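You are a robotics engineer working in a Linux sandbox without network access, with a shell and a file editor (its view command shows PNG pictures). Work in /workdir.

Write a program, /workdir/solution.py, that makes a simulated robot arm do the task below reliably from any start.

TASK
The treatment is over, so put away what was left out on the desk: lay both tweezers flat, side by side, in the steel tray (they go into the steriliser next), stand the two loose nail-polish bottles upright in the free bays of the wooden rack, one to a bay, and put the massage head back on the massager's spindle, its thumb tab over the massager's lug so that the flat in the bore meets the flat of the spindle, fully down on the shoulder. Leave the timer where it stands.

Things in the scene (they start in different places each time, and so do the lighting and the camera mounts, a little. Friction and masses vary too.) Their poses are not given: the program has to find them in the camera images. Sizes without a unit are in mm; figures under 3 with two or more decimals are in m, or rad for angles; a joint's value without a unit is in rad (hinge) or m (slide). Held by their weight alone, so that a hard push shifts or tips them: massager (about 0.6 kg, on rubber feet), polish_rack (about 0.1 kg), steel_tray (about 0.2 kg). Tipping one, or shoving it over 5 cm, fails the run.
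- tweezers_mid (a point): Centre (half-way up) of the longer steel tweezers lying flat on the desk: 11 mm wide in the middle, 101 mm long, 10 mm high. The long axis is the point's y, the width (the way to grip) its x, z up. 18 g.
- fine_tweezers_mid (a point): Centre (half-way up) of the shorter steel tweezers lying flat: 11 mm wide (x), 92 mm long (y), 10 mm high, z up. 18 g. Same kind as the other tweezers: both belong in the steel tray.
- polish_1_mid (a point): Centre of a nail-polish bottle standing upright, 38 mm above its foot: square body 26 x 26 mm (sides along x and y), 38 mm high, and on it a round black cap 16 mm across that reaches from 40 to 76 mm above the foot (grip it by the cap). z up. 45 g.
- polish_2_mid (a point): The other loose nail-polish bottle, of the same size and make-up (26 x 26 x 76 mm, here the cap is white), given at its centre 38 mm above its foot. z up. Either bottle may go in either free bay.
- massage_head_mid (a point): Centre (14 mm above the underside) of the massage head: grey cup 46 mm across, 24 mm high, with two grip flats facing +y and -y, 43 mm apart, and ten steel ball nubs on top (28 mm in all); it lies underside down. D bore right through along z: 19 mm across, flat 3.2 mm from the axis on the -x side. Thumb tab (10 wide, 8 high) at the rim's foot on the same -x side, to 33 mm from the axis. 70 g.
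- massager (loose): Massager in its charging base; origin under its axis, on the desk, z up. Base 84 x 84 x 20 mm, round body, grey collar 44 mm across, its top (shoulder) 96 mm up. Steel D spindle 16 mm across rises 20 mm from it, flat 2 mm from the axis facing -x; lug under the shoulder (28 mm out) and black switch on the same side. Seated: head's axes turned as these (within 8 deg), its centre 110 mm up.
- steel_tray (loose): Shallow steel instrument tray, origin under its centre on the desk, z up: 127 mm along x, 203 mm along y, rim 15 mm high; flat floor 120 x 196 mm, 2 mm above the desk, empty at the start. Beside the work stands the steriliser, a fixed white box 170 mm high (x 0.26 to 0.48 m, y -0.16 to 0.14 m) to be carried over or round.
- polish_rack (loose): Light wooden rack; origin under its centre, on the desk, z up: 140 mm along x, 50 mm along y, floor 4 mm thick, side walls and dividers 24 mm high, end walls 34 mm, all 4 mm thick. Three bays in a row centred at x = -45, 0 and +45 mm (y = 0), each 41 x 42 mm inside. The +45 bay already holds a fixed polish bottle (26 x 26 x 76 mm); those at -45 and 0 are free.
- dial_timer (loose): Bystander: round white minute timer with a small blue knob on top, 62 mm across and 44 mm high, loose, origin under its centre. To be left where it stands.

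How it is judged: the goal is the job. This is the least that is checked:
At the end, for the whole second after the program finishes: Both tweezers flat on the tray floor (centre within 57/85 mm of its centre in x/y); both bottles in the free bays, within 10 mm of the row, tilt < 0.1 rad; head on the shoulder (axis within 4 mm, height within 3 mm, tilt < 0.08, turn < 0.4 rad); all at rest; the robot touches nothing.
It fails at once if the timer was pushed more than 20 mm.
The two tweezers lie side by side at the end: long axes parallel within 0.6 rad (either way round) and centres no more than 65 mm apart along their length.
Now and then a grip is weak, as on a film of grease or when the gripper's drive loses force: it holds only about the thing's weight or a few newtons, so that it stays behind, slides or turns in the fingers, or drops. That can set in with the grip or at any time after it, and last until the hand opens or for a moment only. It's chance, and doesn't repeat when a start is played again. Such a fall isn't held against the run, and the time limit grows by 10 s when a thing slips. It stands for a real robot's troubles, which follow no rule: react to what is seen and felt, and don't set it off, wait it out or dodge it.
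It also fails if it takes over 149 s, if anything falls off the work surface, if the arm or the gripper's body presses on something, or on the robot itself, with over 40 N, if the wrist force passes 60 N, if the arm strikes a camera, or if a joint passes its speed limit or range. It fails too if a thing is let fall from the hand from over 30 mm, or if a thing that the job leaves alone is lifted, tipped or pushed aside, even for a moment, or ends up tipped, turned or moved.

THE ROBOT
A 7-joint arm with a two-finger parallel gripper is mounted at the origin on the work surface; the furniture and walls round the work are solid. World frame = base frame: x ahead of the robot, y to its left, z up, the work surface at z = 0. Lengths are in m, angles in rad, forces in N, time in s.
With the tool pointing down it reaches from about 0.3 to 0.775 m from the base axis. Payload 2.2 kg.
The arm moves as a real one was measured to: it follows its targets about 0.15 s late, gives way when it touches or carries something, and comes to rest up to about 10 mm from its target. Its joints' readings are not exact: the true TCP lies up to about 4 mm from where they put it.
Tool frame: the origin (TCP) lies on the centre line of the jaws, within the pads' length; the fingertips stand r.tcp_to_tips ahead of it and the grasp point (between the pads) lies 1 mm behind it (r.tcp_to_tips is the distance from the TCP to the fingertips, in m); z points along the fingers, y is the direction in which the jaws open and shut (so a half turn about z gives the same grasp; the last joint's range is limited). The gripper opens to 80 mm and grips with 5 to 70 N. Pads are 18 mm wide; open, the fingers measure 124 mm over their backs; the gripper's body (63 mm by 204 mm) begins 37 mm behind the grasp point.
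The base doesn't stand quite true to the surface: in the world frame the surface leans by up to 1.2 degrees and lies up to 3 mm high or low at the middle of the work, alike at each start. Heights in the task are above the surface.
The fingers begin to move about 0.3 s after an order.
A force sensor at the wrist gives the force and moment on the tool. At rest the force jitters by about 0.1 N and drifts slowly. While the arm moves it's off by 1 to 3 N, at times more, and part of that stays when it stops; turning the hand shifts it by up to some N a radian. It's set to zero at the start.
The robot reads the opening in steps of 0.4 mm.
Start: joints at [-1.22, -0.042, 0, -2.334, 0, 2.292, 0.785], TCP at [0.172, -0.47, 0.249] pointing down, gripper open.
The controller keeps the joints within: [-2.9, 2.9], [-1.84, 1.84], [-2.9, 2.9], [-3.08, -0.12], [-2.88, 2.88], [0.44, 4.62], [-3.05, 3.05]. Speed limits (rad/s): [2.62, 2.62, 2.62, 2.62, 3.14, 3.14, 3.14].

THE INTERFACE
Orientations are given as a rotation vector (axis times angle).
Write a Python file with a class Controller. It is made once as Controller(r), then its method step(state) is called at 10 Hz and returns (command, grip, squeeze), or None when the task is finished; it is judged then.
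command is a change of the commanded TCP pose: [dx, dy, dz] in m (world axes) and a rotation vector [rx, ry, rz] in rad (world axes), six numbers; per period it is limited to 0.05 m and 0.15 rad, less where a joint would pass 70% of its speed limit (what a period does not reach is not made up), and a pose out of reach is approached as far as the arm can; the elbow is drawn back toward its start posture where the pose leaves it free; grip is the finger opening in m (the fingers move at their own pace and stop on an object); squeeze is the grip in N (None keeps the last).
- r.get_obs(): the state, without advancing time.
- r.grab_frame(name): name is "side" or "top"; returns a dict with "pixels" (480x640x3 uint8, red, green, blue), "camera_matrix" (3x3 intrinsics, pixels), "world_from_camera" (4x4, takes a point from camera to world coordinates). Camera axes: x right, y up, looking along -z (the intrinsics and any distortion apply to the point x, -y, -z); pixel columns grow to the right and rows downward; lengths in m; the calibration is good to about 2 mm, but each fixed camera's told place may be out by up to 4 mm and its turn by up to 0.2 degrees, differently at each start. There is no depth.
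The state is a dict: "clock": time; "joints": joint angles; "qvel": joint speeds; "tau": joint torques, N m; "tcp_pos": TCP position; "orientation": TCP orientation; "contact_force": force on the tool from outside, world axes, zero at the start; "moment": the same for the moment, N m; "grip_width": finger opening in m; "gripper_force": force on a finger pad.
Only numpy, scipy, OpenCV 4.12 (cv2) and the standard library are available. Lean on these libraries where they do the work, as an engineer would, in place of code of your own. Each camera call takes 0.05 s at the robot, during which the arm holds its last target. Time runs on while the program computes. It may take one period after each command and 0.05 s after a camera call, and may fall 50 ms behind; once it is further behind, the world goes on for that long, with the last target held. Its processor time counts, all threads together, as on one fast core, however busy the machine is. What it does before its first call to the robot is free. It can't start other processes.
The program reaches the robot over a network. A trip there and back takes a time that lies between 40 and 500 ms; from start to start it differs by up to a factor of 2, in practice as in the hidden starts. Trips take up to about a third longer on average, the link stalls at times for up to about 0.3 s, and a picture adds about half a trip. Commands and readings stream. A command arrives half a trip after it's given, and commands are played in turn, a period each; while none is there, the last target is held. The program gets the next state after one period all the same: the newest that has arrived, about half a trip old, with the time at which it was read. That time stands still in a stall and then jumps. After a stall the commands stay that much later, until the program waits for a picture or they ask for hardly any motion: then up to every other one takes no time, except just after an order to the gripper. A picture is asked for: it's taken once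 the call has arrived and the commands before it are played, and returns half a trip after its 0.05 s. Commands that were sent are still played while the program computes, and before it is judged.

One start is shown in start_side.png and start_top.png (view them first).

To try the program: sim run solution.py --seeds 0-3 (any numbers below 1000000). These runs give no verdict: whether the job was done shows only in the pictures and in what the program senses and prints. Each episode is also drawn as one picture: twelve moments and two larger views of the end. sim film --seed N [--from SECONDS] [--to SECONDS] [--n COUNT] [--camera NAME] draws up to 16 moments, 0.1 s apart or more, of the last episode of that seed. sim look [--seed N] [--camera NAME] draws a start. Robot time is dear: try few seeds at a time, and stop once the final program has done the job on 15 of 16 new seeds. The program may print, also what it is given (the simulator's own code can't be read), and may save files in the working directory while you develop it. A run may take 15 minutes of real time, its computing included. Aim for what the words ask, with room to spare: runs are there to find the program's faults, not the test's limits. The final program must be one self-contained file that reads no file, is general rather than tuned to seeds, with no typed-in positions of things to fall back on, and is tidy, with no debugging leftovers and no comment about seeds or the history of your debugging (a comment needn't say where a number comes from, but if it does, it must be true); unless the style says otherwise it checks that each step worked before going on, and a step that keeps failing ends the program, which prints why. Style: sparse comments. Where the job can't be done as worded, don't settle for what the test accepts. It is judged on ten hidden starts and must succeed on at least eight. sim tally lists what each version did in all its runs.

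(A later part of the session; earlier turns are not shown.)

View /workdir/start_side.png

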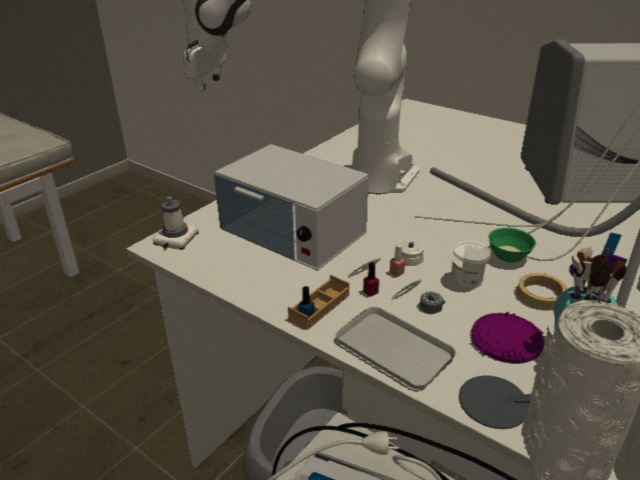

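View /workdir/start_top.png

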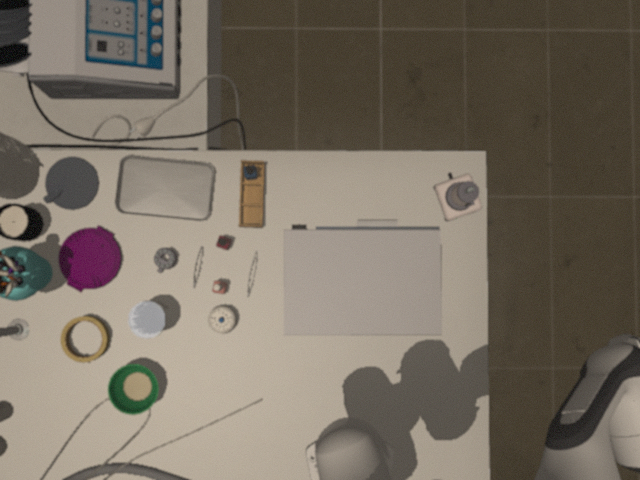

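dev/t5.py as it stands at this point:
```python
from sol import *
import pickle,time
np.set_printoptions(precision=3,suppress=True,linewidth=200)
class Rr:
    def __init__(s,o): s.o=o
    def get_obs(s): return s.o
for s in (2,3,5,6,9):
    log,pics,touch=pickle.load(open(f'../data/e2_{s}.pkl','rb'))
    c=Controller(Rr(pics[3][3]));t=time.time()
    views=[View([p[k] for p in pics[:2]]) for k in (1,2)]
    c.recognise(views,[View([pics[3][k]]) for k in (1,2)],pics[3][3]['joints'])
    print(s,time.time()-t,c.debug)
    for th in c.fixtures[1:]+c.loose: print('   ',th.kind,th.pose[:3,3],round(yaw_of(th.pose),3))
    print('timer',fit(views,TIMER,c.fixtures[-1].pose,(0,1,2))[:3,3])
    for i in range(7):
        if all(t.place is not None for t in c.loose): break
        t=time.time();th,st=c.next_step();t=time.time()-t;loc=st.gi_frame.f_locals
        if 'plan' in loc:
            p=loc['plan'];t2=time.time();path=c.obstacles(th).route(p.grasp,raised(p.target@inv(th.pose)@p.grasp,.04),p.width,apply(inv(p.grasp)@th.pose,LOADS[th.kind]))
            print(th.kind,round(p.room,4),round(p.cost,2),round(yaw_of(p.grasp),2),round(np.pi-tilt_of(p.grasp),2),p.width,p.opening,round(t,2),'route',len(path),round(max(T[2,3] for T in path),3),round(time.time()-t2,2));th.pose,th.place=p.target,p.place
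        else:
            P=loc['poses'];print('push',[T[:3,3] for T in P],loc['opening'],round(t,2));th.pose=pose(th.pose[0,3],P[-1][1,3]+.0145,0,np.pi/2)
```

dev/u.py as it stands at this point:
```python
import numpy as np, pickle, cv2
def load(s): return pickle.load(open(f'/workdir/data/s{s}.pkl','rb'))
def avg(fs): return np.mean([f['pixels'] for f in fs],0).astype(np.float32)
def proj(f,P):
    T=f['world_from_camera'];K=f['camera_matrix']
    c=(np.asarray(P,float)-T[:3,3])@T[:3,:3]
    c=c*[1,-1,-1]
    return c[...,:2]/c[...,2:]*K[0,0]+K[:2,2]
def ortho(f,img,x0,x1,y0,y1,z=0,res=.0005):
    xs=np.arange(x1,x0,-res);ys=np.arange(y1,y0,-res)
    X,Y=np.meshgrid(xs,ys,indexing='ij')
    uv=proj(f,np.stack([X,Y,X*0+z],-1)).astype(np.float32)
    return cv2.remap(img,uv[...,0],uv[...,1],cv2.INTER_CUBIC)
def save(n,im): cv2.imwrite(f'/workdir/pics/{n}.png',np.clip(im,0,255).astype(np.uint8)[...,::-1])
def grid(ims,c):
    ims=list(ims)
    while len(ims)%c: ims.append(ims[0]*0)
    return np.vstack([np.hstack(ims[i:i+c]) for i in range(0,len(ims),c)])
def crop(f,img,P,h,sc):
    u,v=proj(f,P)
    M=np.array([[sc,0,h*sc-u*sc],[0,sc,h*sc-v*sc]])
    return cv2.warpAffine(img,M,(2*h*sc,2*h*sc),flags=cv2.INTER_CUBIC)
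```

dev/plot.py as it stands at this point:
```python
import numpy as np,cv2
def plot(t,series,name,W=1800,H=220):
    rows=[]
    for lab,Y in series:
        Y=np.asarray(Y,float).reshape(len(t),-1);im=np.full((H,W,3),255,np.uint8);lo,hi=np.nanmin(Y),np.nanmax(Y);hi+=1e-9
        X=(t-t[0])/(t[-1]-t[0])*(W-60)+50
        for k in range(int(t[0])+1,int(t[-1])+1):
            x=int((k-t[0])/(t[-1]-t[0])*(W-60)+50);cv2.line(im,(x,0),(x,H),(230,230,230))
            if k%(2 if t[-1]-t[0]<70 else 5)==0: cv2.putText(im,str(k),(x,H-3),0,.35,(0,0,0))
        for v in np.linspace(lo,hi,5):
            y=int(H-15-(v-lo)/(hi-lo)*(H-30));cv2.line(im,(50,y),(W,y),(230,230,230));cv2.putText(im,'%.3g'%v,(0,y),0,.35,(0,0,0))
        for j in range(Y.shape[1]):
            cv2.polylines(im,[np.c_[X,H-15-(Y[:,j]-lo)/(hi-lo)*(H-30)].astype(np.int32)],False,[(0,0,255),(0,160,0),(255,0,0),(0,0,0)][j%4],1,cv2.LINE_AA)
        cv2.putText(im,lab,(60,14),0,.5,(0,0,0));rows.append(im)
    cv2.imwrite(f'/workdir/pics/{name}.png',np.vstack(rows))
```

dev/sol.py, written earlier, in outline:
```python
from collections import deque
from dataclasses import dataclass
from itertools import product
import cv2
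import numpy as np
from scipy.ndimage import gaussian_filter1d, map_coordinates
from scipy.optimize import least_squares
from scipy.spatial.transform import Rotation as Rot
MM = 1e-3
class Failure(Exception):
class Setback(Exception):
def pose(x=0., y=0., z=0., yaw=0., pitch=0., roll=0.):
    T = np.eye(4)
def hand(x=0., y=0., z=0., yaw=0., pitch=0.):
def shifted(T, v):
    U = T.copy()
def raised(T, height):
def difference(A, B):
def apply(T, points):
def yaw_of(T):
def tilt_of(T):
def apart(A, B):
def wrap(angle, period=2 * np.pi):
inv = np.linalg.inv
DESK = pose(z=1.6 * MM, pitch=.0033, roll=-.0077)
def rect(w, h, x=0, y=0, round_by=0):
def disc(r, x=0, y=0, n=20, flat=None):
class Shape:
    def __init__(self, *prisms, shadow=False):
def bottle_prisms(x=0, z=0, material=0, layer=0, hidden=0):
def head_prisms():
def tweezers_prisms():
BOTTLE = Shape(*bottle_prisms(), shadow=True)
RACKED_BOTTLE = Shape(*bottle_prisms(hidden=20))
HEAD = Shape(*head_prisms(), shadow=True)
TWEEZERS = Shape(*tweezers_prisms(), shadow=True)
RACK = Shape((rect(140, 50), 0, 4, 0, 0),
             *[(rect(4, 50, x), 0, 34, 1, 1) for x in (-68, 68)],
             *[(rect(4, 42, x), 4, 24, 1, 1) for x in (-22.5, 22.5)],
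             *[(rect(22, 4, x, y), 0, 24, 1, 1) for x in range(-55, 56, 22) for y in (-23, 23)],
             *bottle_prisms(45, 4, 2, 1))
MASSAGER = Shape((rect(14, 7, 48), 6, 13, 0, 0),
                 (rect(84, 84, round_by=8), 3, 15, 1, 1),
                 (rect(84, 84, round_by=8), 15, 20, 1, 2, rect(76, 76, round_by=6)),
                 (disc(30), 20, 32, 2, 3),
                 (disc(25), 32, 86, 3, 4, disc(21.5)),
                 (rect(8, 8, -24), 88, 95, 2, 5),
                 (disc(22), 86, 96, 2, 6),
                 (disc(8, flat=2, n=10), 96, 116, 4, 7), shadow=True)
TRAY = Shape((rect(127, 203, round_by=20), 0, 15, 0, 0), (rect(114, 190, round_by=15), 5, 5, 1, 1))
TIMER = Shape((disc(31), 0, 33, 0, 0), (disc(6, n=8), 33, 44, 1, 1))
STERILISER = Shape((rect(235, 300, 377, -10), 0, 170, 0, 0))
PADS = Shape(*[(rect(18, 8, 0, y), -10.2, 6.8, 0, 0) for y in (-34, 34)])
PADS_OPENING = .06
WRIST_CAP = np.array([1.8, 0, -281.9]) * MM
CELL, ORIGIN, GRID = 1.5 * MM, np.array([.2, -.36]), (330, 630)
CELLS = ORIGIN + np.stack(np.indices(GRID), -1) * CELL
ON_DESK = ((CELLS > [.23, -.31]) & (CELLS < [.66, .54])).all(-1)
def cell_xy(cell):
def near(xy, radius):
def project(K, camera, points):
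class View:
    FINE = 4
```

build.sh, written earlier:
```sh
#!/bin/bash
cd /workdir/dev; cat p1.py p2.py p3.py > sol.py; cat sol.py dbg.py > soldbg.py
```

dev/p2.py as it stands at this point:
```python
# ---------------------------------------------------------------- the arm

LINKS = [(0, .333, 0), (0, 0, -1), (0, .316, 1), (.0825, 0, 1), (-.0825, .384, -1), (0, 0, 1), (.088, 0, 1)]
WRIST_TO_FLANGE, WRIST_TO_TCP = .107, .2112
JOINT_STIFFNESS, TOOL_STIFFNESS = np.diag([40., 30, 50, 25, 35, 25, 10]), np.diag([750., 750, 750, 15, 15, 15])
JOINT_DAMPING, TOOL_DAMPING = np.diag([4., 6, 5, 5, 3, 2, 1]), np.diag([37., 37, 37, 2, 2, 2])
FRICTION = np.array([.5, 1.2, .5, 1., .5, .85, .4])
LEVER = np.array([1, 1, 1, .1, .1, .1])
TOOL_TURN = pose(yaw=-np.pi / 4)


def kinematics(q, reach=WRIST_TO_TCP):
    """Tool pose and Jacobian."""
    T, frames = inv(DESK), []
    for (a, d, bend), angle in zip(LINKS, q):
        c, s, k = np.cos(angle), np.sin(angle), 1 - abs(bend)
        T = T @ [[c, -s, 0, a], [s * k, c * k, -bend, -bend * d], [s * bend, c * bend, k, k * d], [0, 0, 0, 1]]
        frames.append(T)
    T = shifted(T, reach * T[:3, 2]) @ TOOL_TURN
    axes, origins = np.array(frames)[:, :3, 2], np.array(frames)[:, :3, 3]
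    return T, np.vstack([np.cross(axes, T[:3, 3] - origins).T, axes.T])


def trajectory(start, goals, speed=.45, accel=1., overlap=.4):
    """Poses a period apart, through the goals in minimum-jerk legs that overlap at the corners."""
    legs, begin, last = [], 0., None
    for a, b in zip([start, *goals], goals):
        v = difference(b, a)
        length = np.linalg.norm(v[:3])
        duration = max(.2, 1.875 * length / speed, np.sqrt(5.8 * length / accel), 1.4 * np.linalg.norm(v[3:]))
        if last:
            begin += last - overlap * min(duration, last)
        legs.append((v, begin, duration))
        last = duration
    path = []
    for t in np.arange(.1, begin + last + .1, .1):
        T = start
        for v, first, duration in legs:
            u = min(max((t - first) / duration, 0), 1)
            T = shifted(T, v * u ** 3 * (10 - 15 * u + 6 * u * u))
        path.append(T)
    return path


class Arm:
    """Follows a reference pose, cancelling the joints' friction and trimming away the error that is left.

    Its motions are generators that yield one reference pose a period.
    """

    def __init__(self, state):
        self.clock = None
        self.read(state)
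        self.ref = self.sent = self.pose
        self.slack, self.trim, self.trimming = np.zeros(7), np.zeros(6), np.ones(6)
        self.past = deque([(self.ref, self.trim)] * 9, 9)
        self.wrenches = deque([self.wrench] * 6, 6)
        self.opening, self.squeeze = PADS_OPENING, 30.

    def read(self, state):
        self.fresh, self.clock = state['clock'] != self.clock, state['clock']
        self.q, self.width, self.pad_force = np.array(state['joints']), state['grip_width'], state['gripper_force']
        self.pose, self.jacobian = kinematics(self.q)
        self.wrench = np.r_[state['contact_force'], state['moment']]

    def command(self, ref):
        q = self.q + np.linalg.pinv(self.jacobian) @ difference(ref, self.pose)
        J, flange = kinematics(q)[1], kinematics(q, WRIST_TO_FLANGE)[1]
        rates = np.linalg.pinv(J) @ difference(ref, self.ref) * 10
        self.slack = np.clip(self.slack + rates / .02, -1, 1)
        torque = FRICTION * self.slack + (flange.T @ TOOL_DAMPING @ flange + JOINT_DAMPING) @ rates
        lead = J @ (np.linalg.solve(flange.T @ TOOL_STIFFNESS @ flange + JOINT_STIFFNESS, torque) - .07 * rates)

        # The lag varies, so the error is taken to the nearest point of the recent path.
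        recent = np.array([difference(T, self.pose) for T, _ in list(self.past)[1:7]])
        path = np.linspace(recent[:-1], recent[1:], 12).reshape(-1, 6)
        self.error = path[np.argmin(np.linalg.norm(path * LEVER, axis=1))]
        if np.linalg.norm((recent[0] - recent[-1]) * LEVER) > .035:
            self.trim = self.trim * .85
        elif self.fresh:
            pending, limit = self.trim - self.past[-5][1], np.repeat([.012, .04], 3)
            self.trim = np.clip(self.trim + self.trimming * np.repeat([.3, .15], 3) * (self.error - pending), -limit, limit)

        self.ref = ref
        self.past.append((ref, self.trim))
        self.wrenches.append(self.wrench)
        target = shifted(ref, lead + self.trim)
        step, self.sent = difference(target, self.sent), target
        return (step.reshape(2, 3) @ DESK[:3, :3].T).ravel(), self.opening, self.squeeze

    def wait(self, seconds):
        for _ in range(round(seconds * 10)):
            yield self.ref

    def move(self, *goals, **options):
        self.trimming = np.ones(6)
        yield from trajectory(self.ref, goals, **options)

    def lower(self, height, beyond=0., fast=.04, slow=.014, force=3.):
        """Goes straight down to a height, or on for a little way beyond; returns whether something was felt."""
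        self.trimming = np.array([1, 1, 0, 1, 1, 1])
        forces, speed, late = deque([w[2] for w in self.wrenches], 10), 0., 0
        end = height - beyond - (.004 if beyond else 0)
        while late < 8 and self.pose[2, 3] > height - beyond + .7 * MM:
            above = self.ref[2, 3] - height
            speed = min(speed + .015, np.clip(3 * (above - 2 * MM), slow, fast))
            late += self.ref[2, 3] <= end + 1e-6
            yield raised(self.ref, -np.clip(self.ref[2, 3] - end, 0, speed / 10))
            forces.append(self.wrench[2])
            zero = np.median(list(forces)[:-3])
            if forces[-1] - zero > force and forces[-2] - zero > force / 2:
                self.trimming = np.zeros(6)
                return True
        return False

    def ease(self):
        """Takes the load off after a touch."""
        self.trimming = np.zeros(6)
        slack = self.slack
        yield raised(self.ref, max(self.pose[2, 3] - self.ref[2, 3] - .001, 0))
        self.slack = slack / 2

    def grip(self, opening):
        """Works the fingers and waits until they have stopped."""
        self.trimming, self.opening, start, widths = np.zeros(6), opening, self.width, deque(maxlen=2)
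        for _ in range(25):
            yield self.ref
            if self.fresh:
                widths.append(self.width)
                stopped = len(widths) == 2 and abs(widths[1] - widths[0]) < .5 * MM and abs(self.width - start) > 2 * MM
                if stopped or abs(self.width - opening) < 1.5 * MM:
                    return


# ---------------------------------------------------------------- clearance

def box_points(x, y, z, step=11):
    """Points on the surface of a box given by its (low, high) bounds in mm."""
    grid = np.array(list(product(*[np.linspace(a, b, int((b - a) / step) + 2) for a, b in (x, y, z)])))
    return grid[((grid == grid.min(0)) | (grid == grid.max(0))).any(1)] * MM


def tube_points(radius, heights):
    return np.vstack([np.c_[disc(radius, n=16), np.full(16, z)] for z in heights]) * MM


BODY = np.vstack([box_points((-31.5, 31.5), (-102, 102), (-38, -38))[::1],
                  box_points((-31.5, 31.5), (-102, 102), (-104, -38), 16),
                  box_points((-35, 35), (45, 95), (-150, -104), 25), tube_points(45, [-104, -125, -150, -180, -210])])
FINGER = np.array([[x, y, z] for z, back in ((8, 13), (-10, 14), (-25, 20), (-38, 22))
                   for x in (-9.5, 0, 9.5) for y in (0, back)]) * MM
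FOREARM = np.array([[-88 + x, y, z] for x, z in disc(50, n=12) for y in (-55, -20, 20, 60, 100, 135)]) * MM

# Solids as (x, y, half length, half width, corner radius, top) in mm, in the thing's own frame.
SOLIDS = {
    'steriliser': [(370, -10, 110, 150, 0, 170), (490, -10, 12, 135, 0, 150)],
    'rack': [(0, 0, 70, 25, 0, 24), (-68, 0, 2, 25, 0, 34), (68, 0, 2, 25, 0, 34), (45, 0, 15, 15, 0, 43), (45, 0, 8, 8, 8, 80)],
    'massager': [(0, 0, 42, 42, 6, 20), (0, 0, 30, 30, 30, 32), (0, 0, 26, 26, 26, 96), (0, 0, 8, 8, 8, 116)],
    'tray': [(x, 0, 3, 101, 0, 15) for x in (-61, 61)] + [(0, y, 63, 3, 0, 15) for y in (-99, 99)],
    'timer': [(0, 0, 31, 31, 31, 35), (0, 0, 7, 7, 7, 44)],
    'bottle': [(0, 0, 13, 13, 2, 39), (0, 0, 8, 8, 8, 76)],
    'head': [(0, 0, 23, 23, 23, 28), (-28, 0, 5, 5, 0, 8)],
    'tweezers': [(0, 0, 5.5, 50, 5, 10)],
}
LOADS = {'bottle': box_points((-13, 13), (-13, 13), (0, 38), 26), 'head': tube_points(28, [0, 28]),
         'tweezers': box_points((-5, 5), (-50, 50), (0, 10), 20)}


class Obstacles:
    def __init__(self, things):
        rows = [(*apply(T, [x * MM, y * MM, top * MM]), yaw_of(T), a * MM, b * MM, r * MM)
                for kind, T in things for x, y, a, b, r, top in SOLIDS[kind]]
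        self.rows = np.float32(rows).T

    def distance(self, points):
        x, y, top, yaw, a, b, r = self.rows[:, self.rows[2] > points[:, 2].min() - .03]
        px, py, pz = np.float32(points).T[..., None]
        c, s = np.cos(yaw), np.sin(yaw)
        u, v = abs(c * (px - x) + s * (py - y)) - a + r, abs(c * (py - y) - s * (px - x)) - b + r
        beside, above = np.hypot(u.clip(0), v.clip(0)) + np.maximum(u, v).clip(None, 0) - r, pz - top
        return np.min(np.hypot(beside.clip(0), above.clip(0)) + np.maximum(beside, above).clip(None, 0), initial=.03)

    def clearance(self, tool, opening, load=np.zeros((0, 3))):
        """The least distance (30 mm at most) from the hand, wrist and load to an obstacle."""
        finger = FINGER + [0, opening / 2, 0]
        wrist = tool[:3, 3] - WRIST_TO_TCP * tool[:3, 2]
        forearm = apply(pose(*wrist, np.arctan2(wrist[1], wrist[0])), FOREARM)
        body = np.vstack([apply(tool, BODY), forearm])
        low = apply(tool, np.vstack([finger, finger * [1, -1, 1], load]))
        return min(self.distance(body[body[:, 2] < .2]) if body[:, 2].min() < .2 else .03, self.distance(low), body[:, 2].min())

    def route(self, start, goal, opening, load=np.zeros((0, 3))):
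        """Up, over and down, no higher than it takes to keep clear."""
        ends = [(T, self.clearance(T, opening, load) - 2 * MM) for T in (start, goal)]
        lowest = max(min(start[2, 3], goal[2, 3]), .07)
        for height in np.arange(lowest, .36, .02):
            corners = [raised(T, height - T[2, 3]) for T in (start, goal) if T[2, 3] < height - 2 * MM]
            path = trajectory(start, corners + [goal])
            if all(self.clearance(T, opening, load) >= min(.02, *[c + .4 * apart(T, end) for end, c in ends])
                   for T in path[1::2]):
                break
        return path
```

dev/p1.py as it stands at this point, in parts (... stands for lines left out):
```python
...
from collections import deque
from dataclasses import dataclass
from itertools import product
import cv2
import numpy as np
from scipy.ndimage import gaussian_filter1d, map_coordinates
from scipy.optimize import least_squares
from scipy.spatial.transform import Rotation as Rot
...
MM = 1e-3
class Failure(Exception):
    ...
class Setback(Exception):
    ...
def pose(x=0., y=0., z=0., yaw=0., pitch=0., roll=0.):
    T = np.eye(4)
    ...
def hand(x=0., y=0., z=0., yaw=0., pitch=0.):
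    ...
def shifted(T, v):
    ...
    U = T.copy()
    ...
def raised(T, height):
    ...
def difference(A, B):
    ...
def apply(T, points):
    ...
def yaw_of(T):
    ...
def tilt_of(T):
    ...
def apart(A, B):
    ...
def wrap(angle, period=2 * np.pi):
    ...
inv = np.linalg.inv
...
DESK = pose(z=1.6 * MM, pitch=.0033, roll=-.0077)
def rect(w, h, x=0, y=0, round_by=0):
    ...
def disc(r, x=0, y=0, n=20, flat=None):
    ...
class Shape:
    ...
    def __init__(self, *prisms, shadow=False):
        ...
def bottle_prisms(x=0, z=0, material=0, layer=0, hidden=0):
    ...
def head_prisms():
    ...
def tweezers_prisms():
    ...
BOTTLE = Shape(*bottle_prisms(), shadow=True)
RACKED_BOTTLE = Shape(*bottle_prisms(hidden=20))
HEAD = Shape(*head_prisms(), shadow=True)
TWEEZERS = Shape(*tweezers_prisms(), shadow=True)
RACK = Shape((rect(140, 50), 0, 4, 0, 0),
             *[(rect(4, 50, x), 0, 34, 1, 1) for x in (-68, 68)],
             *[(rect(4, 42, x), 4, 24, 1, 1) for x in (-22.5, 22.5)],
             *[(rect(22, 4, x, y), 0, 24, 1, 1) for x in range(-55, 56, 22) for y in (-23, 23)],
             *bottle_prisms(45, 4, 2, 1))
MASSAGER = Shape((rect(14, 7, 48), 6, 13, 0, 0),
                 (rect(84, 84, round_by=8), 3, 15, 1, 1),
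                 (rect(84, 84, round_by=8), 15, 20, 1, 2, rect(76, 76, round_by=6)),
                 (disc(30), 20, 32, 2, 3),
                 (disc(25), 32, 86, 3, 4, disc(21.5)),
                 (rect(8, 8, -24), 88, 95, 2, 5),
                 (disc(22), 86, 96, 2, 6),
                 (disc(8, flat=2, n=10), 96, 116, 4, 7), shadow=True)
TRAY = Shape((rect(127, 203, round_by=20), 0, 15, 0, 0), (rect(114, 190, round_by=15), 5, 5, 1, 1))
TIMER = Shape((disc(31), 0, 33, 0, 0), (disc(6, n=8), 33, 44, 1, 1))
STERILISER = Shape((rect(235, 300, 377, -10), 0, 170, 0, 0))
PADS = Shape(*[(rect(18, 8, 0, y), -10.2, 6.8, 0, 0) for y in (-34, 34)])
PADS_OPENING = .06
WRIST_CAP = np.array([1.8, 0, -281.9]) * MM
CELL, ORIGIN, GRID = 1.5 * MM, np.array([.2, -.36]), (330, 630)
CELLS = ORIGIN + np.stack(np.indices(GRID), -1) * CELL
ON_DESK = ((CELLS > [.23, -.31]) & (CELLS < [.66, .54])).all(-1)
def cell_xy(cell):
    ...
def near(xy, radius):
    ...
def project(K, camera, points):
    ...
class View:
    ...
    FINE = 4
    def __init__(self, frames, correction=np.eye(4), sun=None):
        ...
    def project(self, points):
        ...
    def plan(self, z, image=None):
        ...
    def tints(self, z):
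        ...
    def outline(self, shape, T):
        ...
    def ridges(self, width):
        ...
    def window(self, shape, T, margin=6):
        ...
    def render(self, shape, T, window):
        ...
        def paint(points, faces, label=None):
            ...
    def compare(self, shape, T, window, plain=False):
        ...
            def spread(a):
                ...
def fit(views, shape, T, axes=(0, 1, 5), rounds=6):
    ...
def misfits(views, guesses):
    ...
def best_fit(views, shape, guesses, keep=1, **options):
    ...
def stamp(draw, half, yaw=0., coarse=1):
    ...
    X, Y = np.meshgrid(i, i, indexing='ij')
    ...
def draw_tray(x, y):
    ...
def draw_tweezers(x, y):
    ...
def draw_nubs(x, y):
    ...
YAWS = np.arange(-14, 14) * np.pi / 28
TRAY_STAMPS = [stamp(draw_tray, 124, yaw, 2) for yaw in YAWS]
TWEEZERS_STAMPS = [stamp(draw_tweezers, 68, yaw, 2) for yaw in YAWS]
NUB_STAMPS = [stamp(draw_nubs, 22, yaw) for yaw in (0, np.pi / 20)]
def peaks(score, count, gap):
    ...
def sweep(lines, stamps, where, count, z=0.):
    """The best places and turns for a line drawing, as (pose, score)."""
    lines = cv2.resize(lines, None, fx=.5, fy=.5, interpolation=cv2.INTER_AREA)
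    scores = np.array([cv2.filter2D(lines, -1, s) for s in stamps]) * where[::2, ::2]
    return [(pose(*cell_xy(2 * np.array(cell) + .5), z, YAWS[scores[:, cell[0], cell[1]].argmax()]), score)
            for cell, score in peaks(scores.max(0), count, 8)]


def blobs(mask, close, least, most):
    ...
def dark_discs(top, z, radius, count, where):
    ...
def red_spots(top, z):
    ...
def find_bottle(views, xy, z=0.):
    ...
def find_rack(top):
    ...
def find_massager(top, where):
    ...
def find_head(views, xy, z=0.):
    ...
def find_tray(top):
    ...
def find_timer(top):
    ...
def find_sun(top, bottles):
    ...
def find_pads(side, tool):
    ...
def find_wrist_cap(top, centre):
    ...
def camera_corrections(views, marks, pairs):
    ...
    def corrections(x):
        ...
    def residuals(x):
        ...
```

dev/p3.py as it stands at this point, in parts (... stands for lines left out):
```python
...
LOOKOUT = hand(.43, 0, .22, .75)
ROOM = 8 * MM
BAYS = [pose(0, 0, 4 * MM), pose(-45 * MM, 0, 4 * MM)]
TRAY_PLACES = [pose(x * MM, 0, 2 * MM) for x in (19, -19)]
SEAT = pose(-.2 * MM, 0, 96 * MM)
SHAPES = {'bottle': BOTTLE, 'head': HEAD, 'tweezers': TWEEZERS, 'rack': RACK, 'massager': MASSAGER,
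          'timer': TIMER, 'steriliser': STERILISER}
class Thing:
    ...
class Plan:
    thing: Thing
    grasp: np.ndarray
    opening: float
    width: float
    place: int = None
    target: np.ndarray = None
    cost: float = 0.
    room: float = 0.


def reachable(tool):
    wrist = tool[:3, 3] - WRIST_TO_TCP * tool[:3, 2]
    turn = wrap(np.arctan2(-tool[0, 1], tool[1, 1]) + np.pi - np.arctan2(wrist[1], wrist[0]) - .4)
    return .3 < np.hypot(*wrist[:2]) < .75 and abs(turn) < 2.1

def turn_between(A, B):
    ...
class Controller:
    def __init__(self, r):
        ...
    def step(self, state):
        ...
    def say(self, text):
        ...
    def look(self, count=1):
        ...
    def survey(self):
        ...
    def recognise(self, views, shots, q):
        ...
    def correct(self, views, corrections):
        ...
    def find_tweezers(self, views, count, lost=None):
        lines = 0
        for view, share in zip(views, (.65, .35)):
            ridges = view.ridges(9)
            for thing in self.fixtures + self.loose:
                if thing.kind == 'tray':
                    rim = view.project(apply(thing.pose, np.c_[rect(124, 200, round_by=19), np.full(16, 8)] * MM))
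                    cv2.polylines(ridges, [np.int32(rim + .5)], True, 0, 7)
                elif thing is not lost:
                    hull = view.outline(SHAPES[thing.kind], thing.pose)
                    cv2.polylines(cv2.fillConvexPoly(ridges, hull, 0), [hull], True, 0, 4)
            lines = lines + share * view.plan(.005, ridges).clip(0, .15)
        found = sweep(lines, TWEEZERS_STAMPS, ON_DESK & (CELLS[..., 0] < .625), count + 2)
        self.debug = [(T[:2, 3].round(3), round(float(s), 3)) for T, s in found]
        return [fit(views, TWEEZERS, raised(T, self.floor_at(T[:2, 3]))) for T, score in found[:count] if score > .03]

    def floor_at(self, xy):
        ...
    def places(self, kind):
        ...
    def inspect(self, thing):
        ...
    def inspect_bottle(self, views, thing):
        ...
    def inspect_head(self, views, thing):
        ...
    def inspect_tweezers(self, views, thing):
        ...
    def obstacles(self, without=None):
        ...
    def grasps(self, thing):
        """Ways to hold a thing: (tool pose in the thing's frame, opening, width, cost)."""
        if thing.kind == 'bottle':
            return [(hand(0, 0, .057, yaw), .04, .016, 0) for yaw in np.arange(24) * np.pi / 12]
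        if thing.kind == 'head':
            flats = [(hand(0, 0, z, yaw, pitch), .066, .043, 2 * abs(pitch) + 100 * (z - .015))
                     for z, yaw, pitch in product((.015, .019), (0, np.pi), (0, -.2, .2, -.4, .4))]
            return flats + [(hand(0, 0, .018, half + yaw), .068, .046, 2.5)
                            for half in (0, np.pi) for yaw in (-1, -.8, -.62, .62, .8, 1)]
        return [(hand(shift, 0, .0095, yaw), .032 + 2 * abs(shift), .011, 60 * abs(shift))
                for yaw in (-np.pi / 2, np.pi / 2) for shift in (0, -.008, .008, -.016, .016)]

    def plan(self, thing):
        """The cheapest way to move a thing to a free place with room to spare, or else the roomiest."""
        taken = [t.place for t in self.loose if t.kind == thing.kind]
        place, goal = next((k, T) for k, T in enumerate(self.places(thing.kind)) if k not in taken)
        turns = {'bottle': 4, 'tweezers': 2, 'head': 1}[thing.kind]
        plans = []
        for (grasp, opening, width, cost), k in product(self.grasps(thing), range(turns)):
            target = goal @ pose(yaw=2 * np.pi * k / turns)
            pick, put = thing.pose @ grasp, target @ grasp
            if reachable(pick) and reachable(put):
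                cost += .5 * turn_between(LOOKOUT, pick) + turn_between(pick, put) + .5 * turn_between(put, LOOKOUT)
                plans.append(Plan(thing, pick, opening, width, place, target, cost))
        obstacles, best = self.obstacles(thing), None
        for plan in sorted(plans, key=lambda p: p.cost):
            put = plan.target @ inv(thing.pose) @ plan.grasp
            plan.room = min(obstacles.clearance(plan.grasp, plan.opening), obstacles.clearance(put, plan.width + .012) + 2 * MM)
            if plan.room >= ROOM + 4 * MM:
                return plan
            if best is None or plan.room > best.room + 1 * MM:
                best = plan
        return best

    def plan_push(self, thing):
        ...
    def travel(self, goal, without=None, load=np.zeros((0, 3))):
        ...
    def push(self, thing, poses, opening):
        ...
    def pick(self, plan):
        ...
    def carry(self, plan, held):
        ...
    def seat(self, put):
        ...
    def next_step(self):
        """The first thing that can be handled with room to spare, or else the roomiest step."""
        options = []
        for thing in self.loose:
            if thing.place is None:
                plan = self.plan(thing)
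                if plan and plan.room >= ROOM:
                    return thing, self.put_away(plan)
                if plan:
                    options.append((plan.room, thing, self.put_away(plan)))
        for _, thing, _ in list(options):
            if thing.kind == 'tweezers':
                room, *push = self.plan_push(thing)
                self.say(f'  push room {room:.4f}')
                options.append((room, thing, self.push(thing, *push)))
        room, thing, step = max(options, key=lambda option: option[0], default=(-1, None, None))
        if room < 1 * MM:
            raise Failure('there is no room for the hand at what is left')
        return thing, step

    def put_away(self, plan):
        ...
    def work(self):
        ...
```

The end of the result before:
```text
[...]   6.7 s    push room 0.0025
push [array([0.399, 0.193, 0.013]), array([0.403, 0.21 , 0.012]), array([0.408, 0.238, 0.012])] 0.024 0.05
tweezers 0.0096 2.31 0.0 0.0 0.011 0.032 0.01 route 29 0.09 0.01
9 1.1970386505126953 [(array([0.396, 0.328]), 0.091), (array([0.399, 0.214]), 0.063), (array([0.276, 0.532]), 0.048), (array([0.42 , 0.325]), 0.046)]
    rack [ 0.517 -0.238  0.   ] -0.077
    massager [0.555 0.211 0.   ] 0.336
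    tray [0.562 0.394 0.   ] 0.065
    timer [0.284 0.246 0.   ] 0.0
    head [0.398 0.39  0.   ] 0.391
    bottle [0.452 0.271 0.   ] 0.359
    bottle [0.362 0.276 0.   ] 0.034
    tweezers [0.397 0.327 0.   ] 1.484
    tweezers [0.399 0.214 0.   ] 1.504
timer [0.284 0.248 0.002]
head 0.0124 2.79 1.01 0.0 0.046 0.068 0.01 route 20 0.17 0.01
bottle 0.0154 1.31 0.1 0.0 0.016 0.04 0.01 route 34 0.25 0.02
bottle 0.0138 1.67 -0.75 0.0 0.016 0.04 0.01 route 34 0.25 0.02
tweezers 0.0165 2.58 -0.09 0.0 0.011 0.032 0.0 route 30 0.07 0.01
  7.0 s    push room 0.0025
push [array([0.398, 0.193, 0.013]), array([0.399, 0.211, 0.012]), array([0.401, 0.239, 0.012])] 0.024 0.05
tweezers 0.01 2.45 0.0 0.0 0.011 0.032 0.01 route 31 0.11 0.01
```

```bash
cd /workdir/dev; python3 - <<'E'
s=open('p2.py').read()
s=s.replace("FOREARM = np.array([[-88 + x, y, z] for x, z in disc(50, n=12) for y in (-55, -20, 20, 60, 100, 135)]) * MM","FOREARM = np.array([[x - 88, y, z] for y, radius in ((-52, 44), (-20, 44), (20, 46), (60, 55), (100, 55), (138, 50))\n                    for x, z in disc(radius, n=12)]) * MM").replace("[::1]","")
open('p2.py','w').write(s)
s=open('p1.py').read()
s=s.replace("peaks(scores.max(0), count, 8)","peaks(scores.max(0), count, 18)")
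open('p1.py','w').write(s)
s=open('p3.py').read()
s=s.replace("ON_DESK & (CELLS[..., 0] < .625)","WORK_AREA").replace("ROOM = 8","WORK_AREA = ((CELLS > [.3, -.29]) & (CELLS < [.625, .49])).all(-1)\nROOM = 8")
s=s.replace("""                if plan and plan.room >= ROOM:
                    return thing, self.put_away(plan)
                if plan:
                    options.append((plan.room, thing, self.put_away(plan)))
""","""                if plan and plan.room >= ROOM and plan.plain:
                    return thing, self.put_away(plan)
                if plan:
                    options.append((plan.room, thing, self.put_away(plan)))
""").replace("    room: float = 0.\n","    plain: bool = True\n    room: float = 0.\n")
s=s.replace("""                cost += .5 * turn_between(LOOKOUT, pick) + turn_between(pick, put) + .5 * turn_between(put, LOOKOUT)
                plans.append(Plan(thing, pick, opening, width, place, target, cost))""","""                turning = .5 * turn_between(LOOKOUT, pick) + turn_between(pick, put) + .5 * turn_between(put, LOOKOUT)
                plans.append(Plan(thing, pick, opening, width, place, target, cost + turning, cost < 2))""")
s=s.replace("""            if plan.room >= ROOM + 4 * MM:
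                return plan
            if best is None or plan.room > best.room + 1 * MM:
                best = plan""","""            if best and best.room >= ROOM and plan.cost > best.cost + 1:
                break
            if best is None or plan.room > best.room + 1 * MM:
                best = plan
            if best.room >= ROOM + 4 * MM:
                break""")
s=s.replace(".068, .046, 2.5)",".068, .046, 3)")
open('p3.py','w').write(s)
E
./build.sh; OMP_NUM_THREADS=1 python3 t5.py | grep -v '^    [a-z]'
cat > run.sh <<'E'
#!/bin/bash
cd /workdir; for s in "$@"; do sim run dev/soldbg.py --seeds $s | grep -v '^1 run'; mv data/run_1*.pkl data/r$s.pkl; done
E
chmod +x run.sh; ./run.sh 0
```

```text
2 1.316190481185913 [(array([0.399, 0.328]), 0.095), (array([0.396, 0.208]), 0.084), (array([0.45 , 0.229]), 0.047), (array([0.315, 0.409]), 0.033)]
timer [0.286 0.259 0.   ]
bottle 0.0128 0.28 0.55 0.0 0.016 0.04 0.02 route 20 0.17 0.01
bottle 0.0138 0.18 0.84 0.0 0.016 0.04 0.02 route 14 0.13 0.01
  7.1 s    push room 0.0070
  7.1 s    push room 0.0051
head 0.0124 4.3 1.96 0.0 0.046 0.068 0.11 route 37 0.21 0.02
tweezers 0.0165 2.28 -0.05 0.0 0.011 0.032 0.0 route 27 0.07 0.01
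  7.1 s    push room 0.0051
push [array([0.388, 0.184, 0.013]), array([0.388, 0.202, 0.012]), array([0.388, 0.235, 0.012])] 0.024 0.05
tweezers 0.0085 2.69 0.0 0.0 0.011 0.048 0.01 route 27 0.07 0.01
3 1.0618155002593994 [(array([0.396, 0.331]), 0.081), (array([0.393, 0.211]), 0.063), (array([0.315, 0.4  ]), 0.047), (array([0.342, 0.343]), 0.023)]
timer [0.284 0.264 0.001]
head 0.0081 1.35 0.4 0.0 0.043 0.066 0.01 route 37 0.21 0.02
bottle 0.0128 0.62 0.39 0.0 0.016 0.04 0.01 route 16 0.15 0.01
bottle 0.0138 0.28 0.95 0.0 0.016 0.04 0.01 route 17 0.15 0.01
tweezers 0.0165 2.51 -0.08 0.0 0.011 0.032 0.0 route 29 0.07 0.01
  6.8 s    push room 0.0047
push [array([0.374, 0.193, 0.013]), array([0.378, 0.21 , 0.012]), array([0.385, 0.25 , 0.012])] 0.036000000000000004 0.05
tweezers 0.01 2.38 0.0 0.0 0.011 0.032 0.01 route 28 0.07 0.01
5 1.116060495376587 [(array([0.393, 0.331]), 0.079), (array([0.405, 0.214]), 0.069), (array([0.321, 0.412]), 0.031), (array([0.339, 0.328]), 0.023)]
timer [0.285 0.27  0.001]
bottle 0.0131 1.27 0.09 0.0 0.016 0.04 0.03 route 39 0.25 0.02
bottle 0.013 1.64 -0.73 0.0 0.016 0.04 0.03 route 34 0.25 0.02
tweezers 0.0165 2.33 -0.04 0.0 0.011 0.032 0.02 route 28 0.07 0.01
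  6.8 s    push room -1.0000
head 0.0084 4.85 2.32 0.0 0.046 0.068 0.03 route 16 0.17 0.01
  6.8 s    push room 0.0055
push [array([0.396, 0.191, 0.013]), array([0.396, 0.209, 0.012]), array([0.396, 0.238, 0.012])] 0.024 0.05
tweezers 0.01 2.28 0.0 0.0 0.011 0.032 0.01 route 30 0.11 0.01
6 1.0836966037750244 [(array([0.384, 0.334]), 0.082), (array([0.402, 0.214]), 0.057), (array([0.303, 0.394]), 0.034), (array([0.411, 0.49 ]), 0.02)]
timer [0.286 0.275 0.   ]
head 0.0087 1.08 0.25 0.0 0.043 0.066 0.01 route 17 0.17 0.01
bottle 0.0211 1.54 -0.59 0.0 0.016 0.04 0.01 route 40 0.25 0.03
bottle 0.018 1.39 -0.57 0.0 0.016 0.04 0.01 route 35 0.25 0.02
tweezers 0.0165 2.23 0.05 0.0 0.011 0.032 0.0 route 27 0.07 0.01
  6.7 s    push room 0.0085
push [array([0.399, 0.193, 0.013]), array([0.403, 0.21 , 0.012]), array([0.408, 0.238, 0.012])] 0.024 0.05
tweezers 0.01 2.31 0.0 0.0 0.011 0.032 0.01 route 29 0.09 0.01
9 1.2024166584014893 [(array([0.396, 0.328]), 0.091), (array([0.399, 0.214]), 0.063), (array([0.303, 0.394]), 0.038), (array([0.408, 0.49 ]), 0.02)]
timer [0.284 0.248 0.002]
head 0.0119 0.84 0.39 0.0 0.043 0.066 0.01 route 20 0.17 0.01
bottle 0.0154 1.31 0.1 0.0 0.016 0.04 0.01 route 34 0.25 0.02
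bottle 0.0138 1.67 -0.75 0.0 0.016 0.04 0.01 route 34 0.25 0.02
tweezers 0.0165 2.58 -0.09 0.0 0.011 0.032 0.0 route 30 0.07 0.01
  7.0 s    push room 0.0085
push [array([0.398, 0.193, 0.013]), array([0.399, 0.211, 0.012]), array([0.401, 0.239, 0.012])] 0.024 0.05
tweezers 0.01 2.45 0.0 0.0 0.011 0.032 0.01 route 31 0.11 0.01
seed 0: ran (94.29 s, 2.25 s of it while the program computed)
  peaks (forces smoothed over 0.04 s; joint_speed as a share of its limit): {'wrist_N': 8.47, 'joint_speed': 0.69}
  printed:
      4.2 s  head room 0.0099 cost 1.53 yaw 0.10
      9.7 s    gripped 0.0431 29.9 [-0.0001 -0.0003 -0.0008 -0.0097 -0.0053 -0.0131]
     15.0 s    entry False [-0.0004 -0.0005  0.0132  0.0095 -0.0063  0.0003]
     16.3 s    put [-0.0003 -0.0004  0.0015 -0.0024 -0.0019 -0.0068]
     19.1 s    head [ 0.0006  0.0017 -0.0014  0.      0.      0.0121]
     19.1 s  bottle room 0.0128 cost 0.39 yaw 0.95
     24.4 s    gripped 0.0147 30.0 [-0.0004 -0.0005 -0.0006 -0.0031 -0.0038 -0.0145]
     28.2 s    put [ 0.0004  0.0003  0.0002  0.0022 -0.0007  0.0106]
     31.3 s    in bay [0.0012 0.0026 0.    ] -0.05 tilt 0.052
     31.3 s  bottle room 0.0125 cost 0.33 yaw 0.73
     36.4 s    gripped 0.0147 30.0 [ 0.0005 -0.0008 -0.0004 -0.0066 -0.0043  0.002 ]
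     39.7 s    put [ 0.0001  0.0003  0.0001  0.0007 -0.001   0.0006]
     42.6 s    in bay [-0.      0.0022  0.    ] 0.08 tilt 0.043
     42.6 s  tweezers room 0.0165 cost 2.44 yaw -0.18
     47.2 s    gripped 0.0102 30.0 [-0.0002 -0.0006  0.0002 -0.0053 -0.0035 -0.0124]
     51.8 s    put [ 0.0007 -0.0001  0.0006 -0.0041 -0.0037 -0.0123]
     55.4 s    in tray [ 0.0006 -0.0008  0.    ] -0.02 [(array([0.579, 0.394]), 0.06), (array([0.315, 0.397]), 0.031), (array([0.417, 0.49 ]), 0.021)]
     55.4 s    push room 0.0055
     63.2 s  tweezers room 0.0085 cost 2.43 yaw 0.15
     68.2 s    gripped 0.0102 30.0 [-0.0005  0.0001  0.0005 -0.0038 -0.0041 -0.0178]
     69.0 s  tweezers: it slipped out of the fingers
     72.0 s  tweezers room 0.0105 cost 1.95 yaw 0.15
     76.9 s    gripped 0.0102 30.0 [-0.     -0.0005  0.0005 -0.0041 -0.0042  0.0009]
     77.5 s  tweezers: it slipped out of the fingers
     79.9 s  tweezers room 0.0105 cost 1.95 yaw 0.15
     84.6 s    gripped 0.0102 30.0 [-0.0001 -0.001   0.0001 -0.0049 -0.0028  0.0035]
     88.6 s    put [ 0.0007 -0.0004  0.0007 -0.0047 -0.0049 -0.0126]
     92.1 s    in tray [ 0.0006 -0.0027  0.    ] -0.01 [(array([0.54 , 0.394]), 0.059), (array([0.315, 0.397]), 0.03), (array([0.552, 0.448]), 0.021)]
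     92.1 s  everything is put away
seed 0 drawn, picture: /workdir/pics/film_28_0.png
```

View /workdir/pics/film_28_0.png

```bash
cd /workdir/dev; cat > pl.py <<'E'
from u import *;from plot import *;import sys
from sol import difference
log,frames,texts=pickle.load(open(f'../data/r{sys.argv[1]}.pkl','rb'))
a,b=(float(x) for x in sys.argv[2:4]) if len(sys.argv)>2 else (0,999)
log=[l for l in log if a<=l[0]['clock']<=b]
t=np.array([l[0]['clock'] for l in log])
Er=np.array([l[4] for l in log]);Tr=np.array([l[5] for l in log])
plot(t,[('pos',[l[2][:3,3] for l in log]),('path err',np.clip(-Er[:,:3]*1e3,-8,8)),('rot err',np.clip(-Er[:,3:],-.04,.04)),('trim',Tr[:,:3]*1e3),('F',[l[0]['contact_force'] for l in log]),('M',[l[0]['moment'] for l in log]),('w,cmd,force',[[l[0]['grip_width']*1e3,l[6]*1e3,l[0]['gripper_force']] for l in log]),('qvel',[np.abs(l[0]['qvel']/np.array([2.62]*4+[3.14]*3))[[0,3,6]] for l in log])],'a',H=190)
E
python3 pl.py 0
```

View /workdir/pics/a.png

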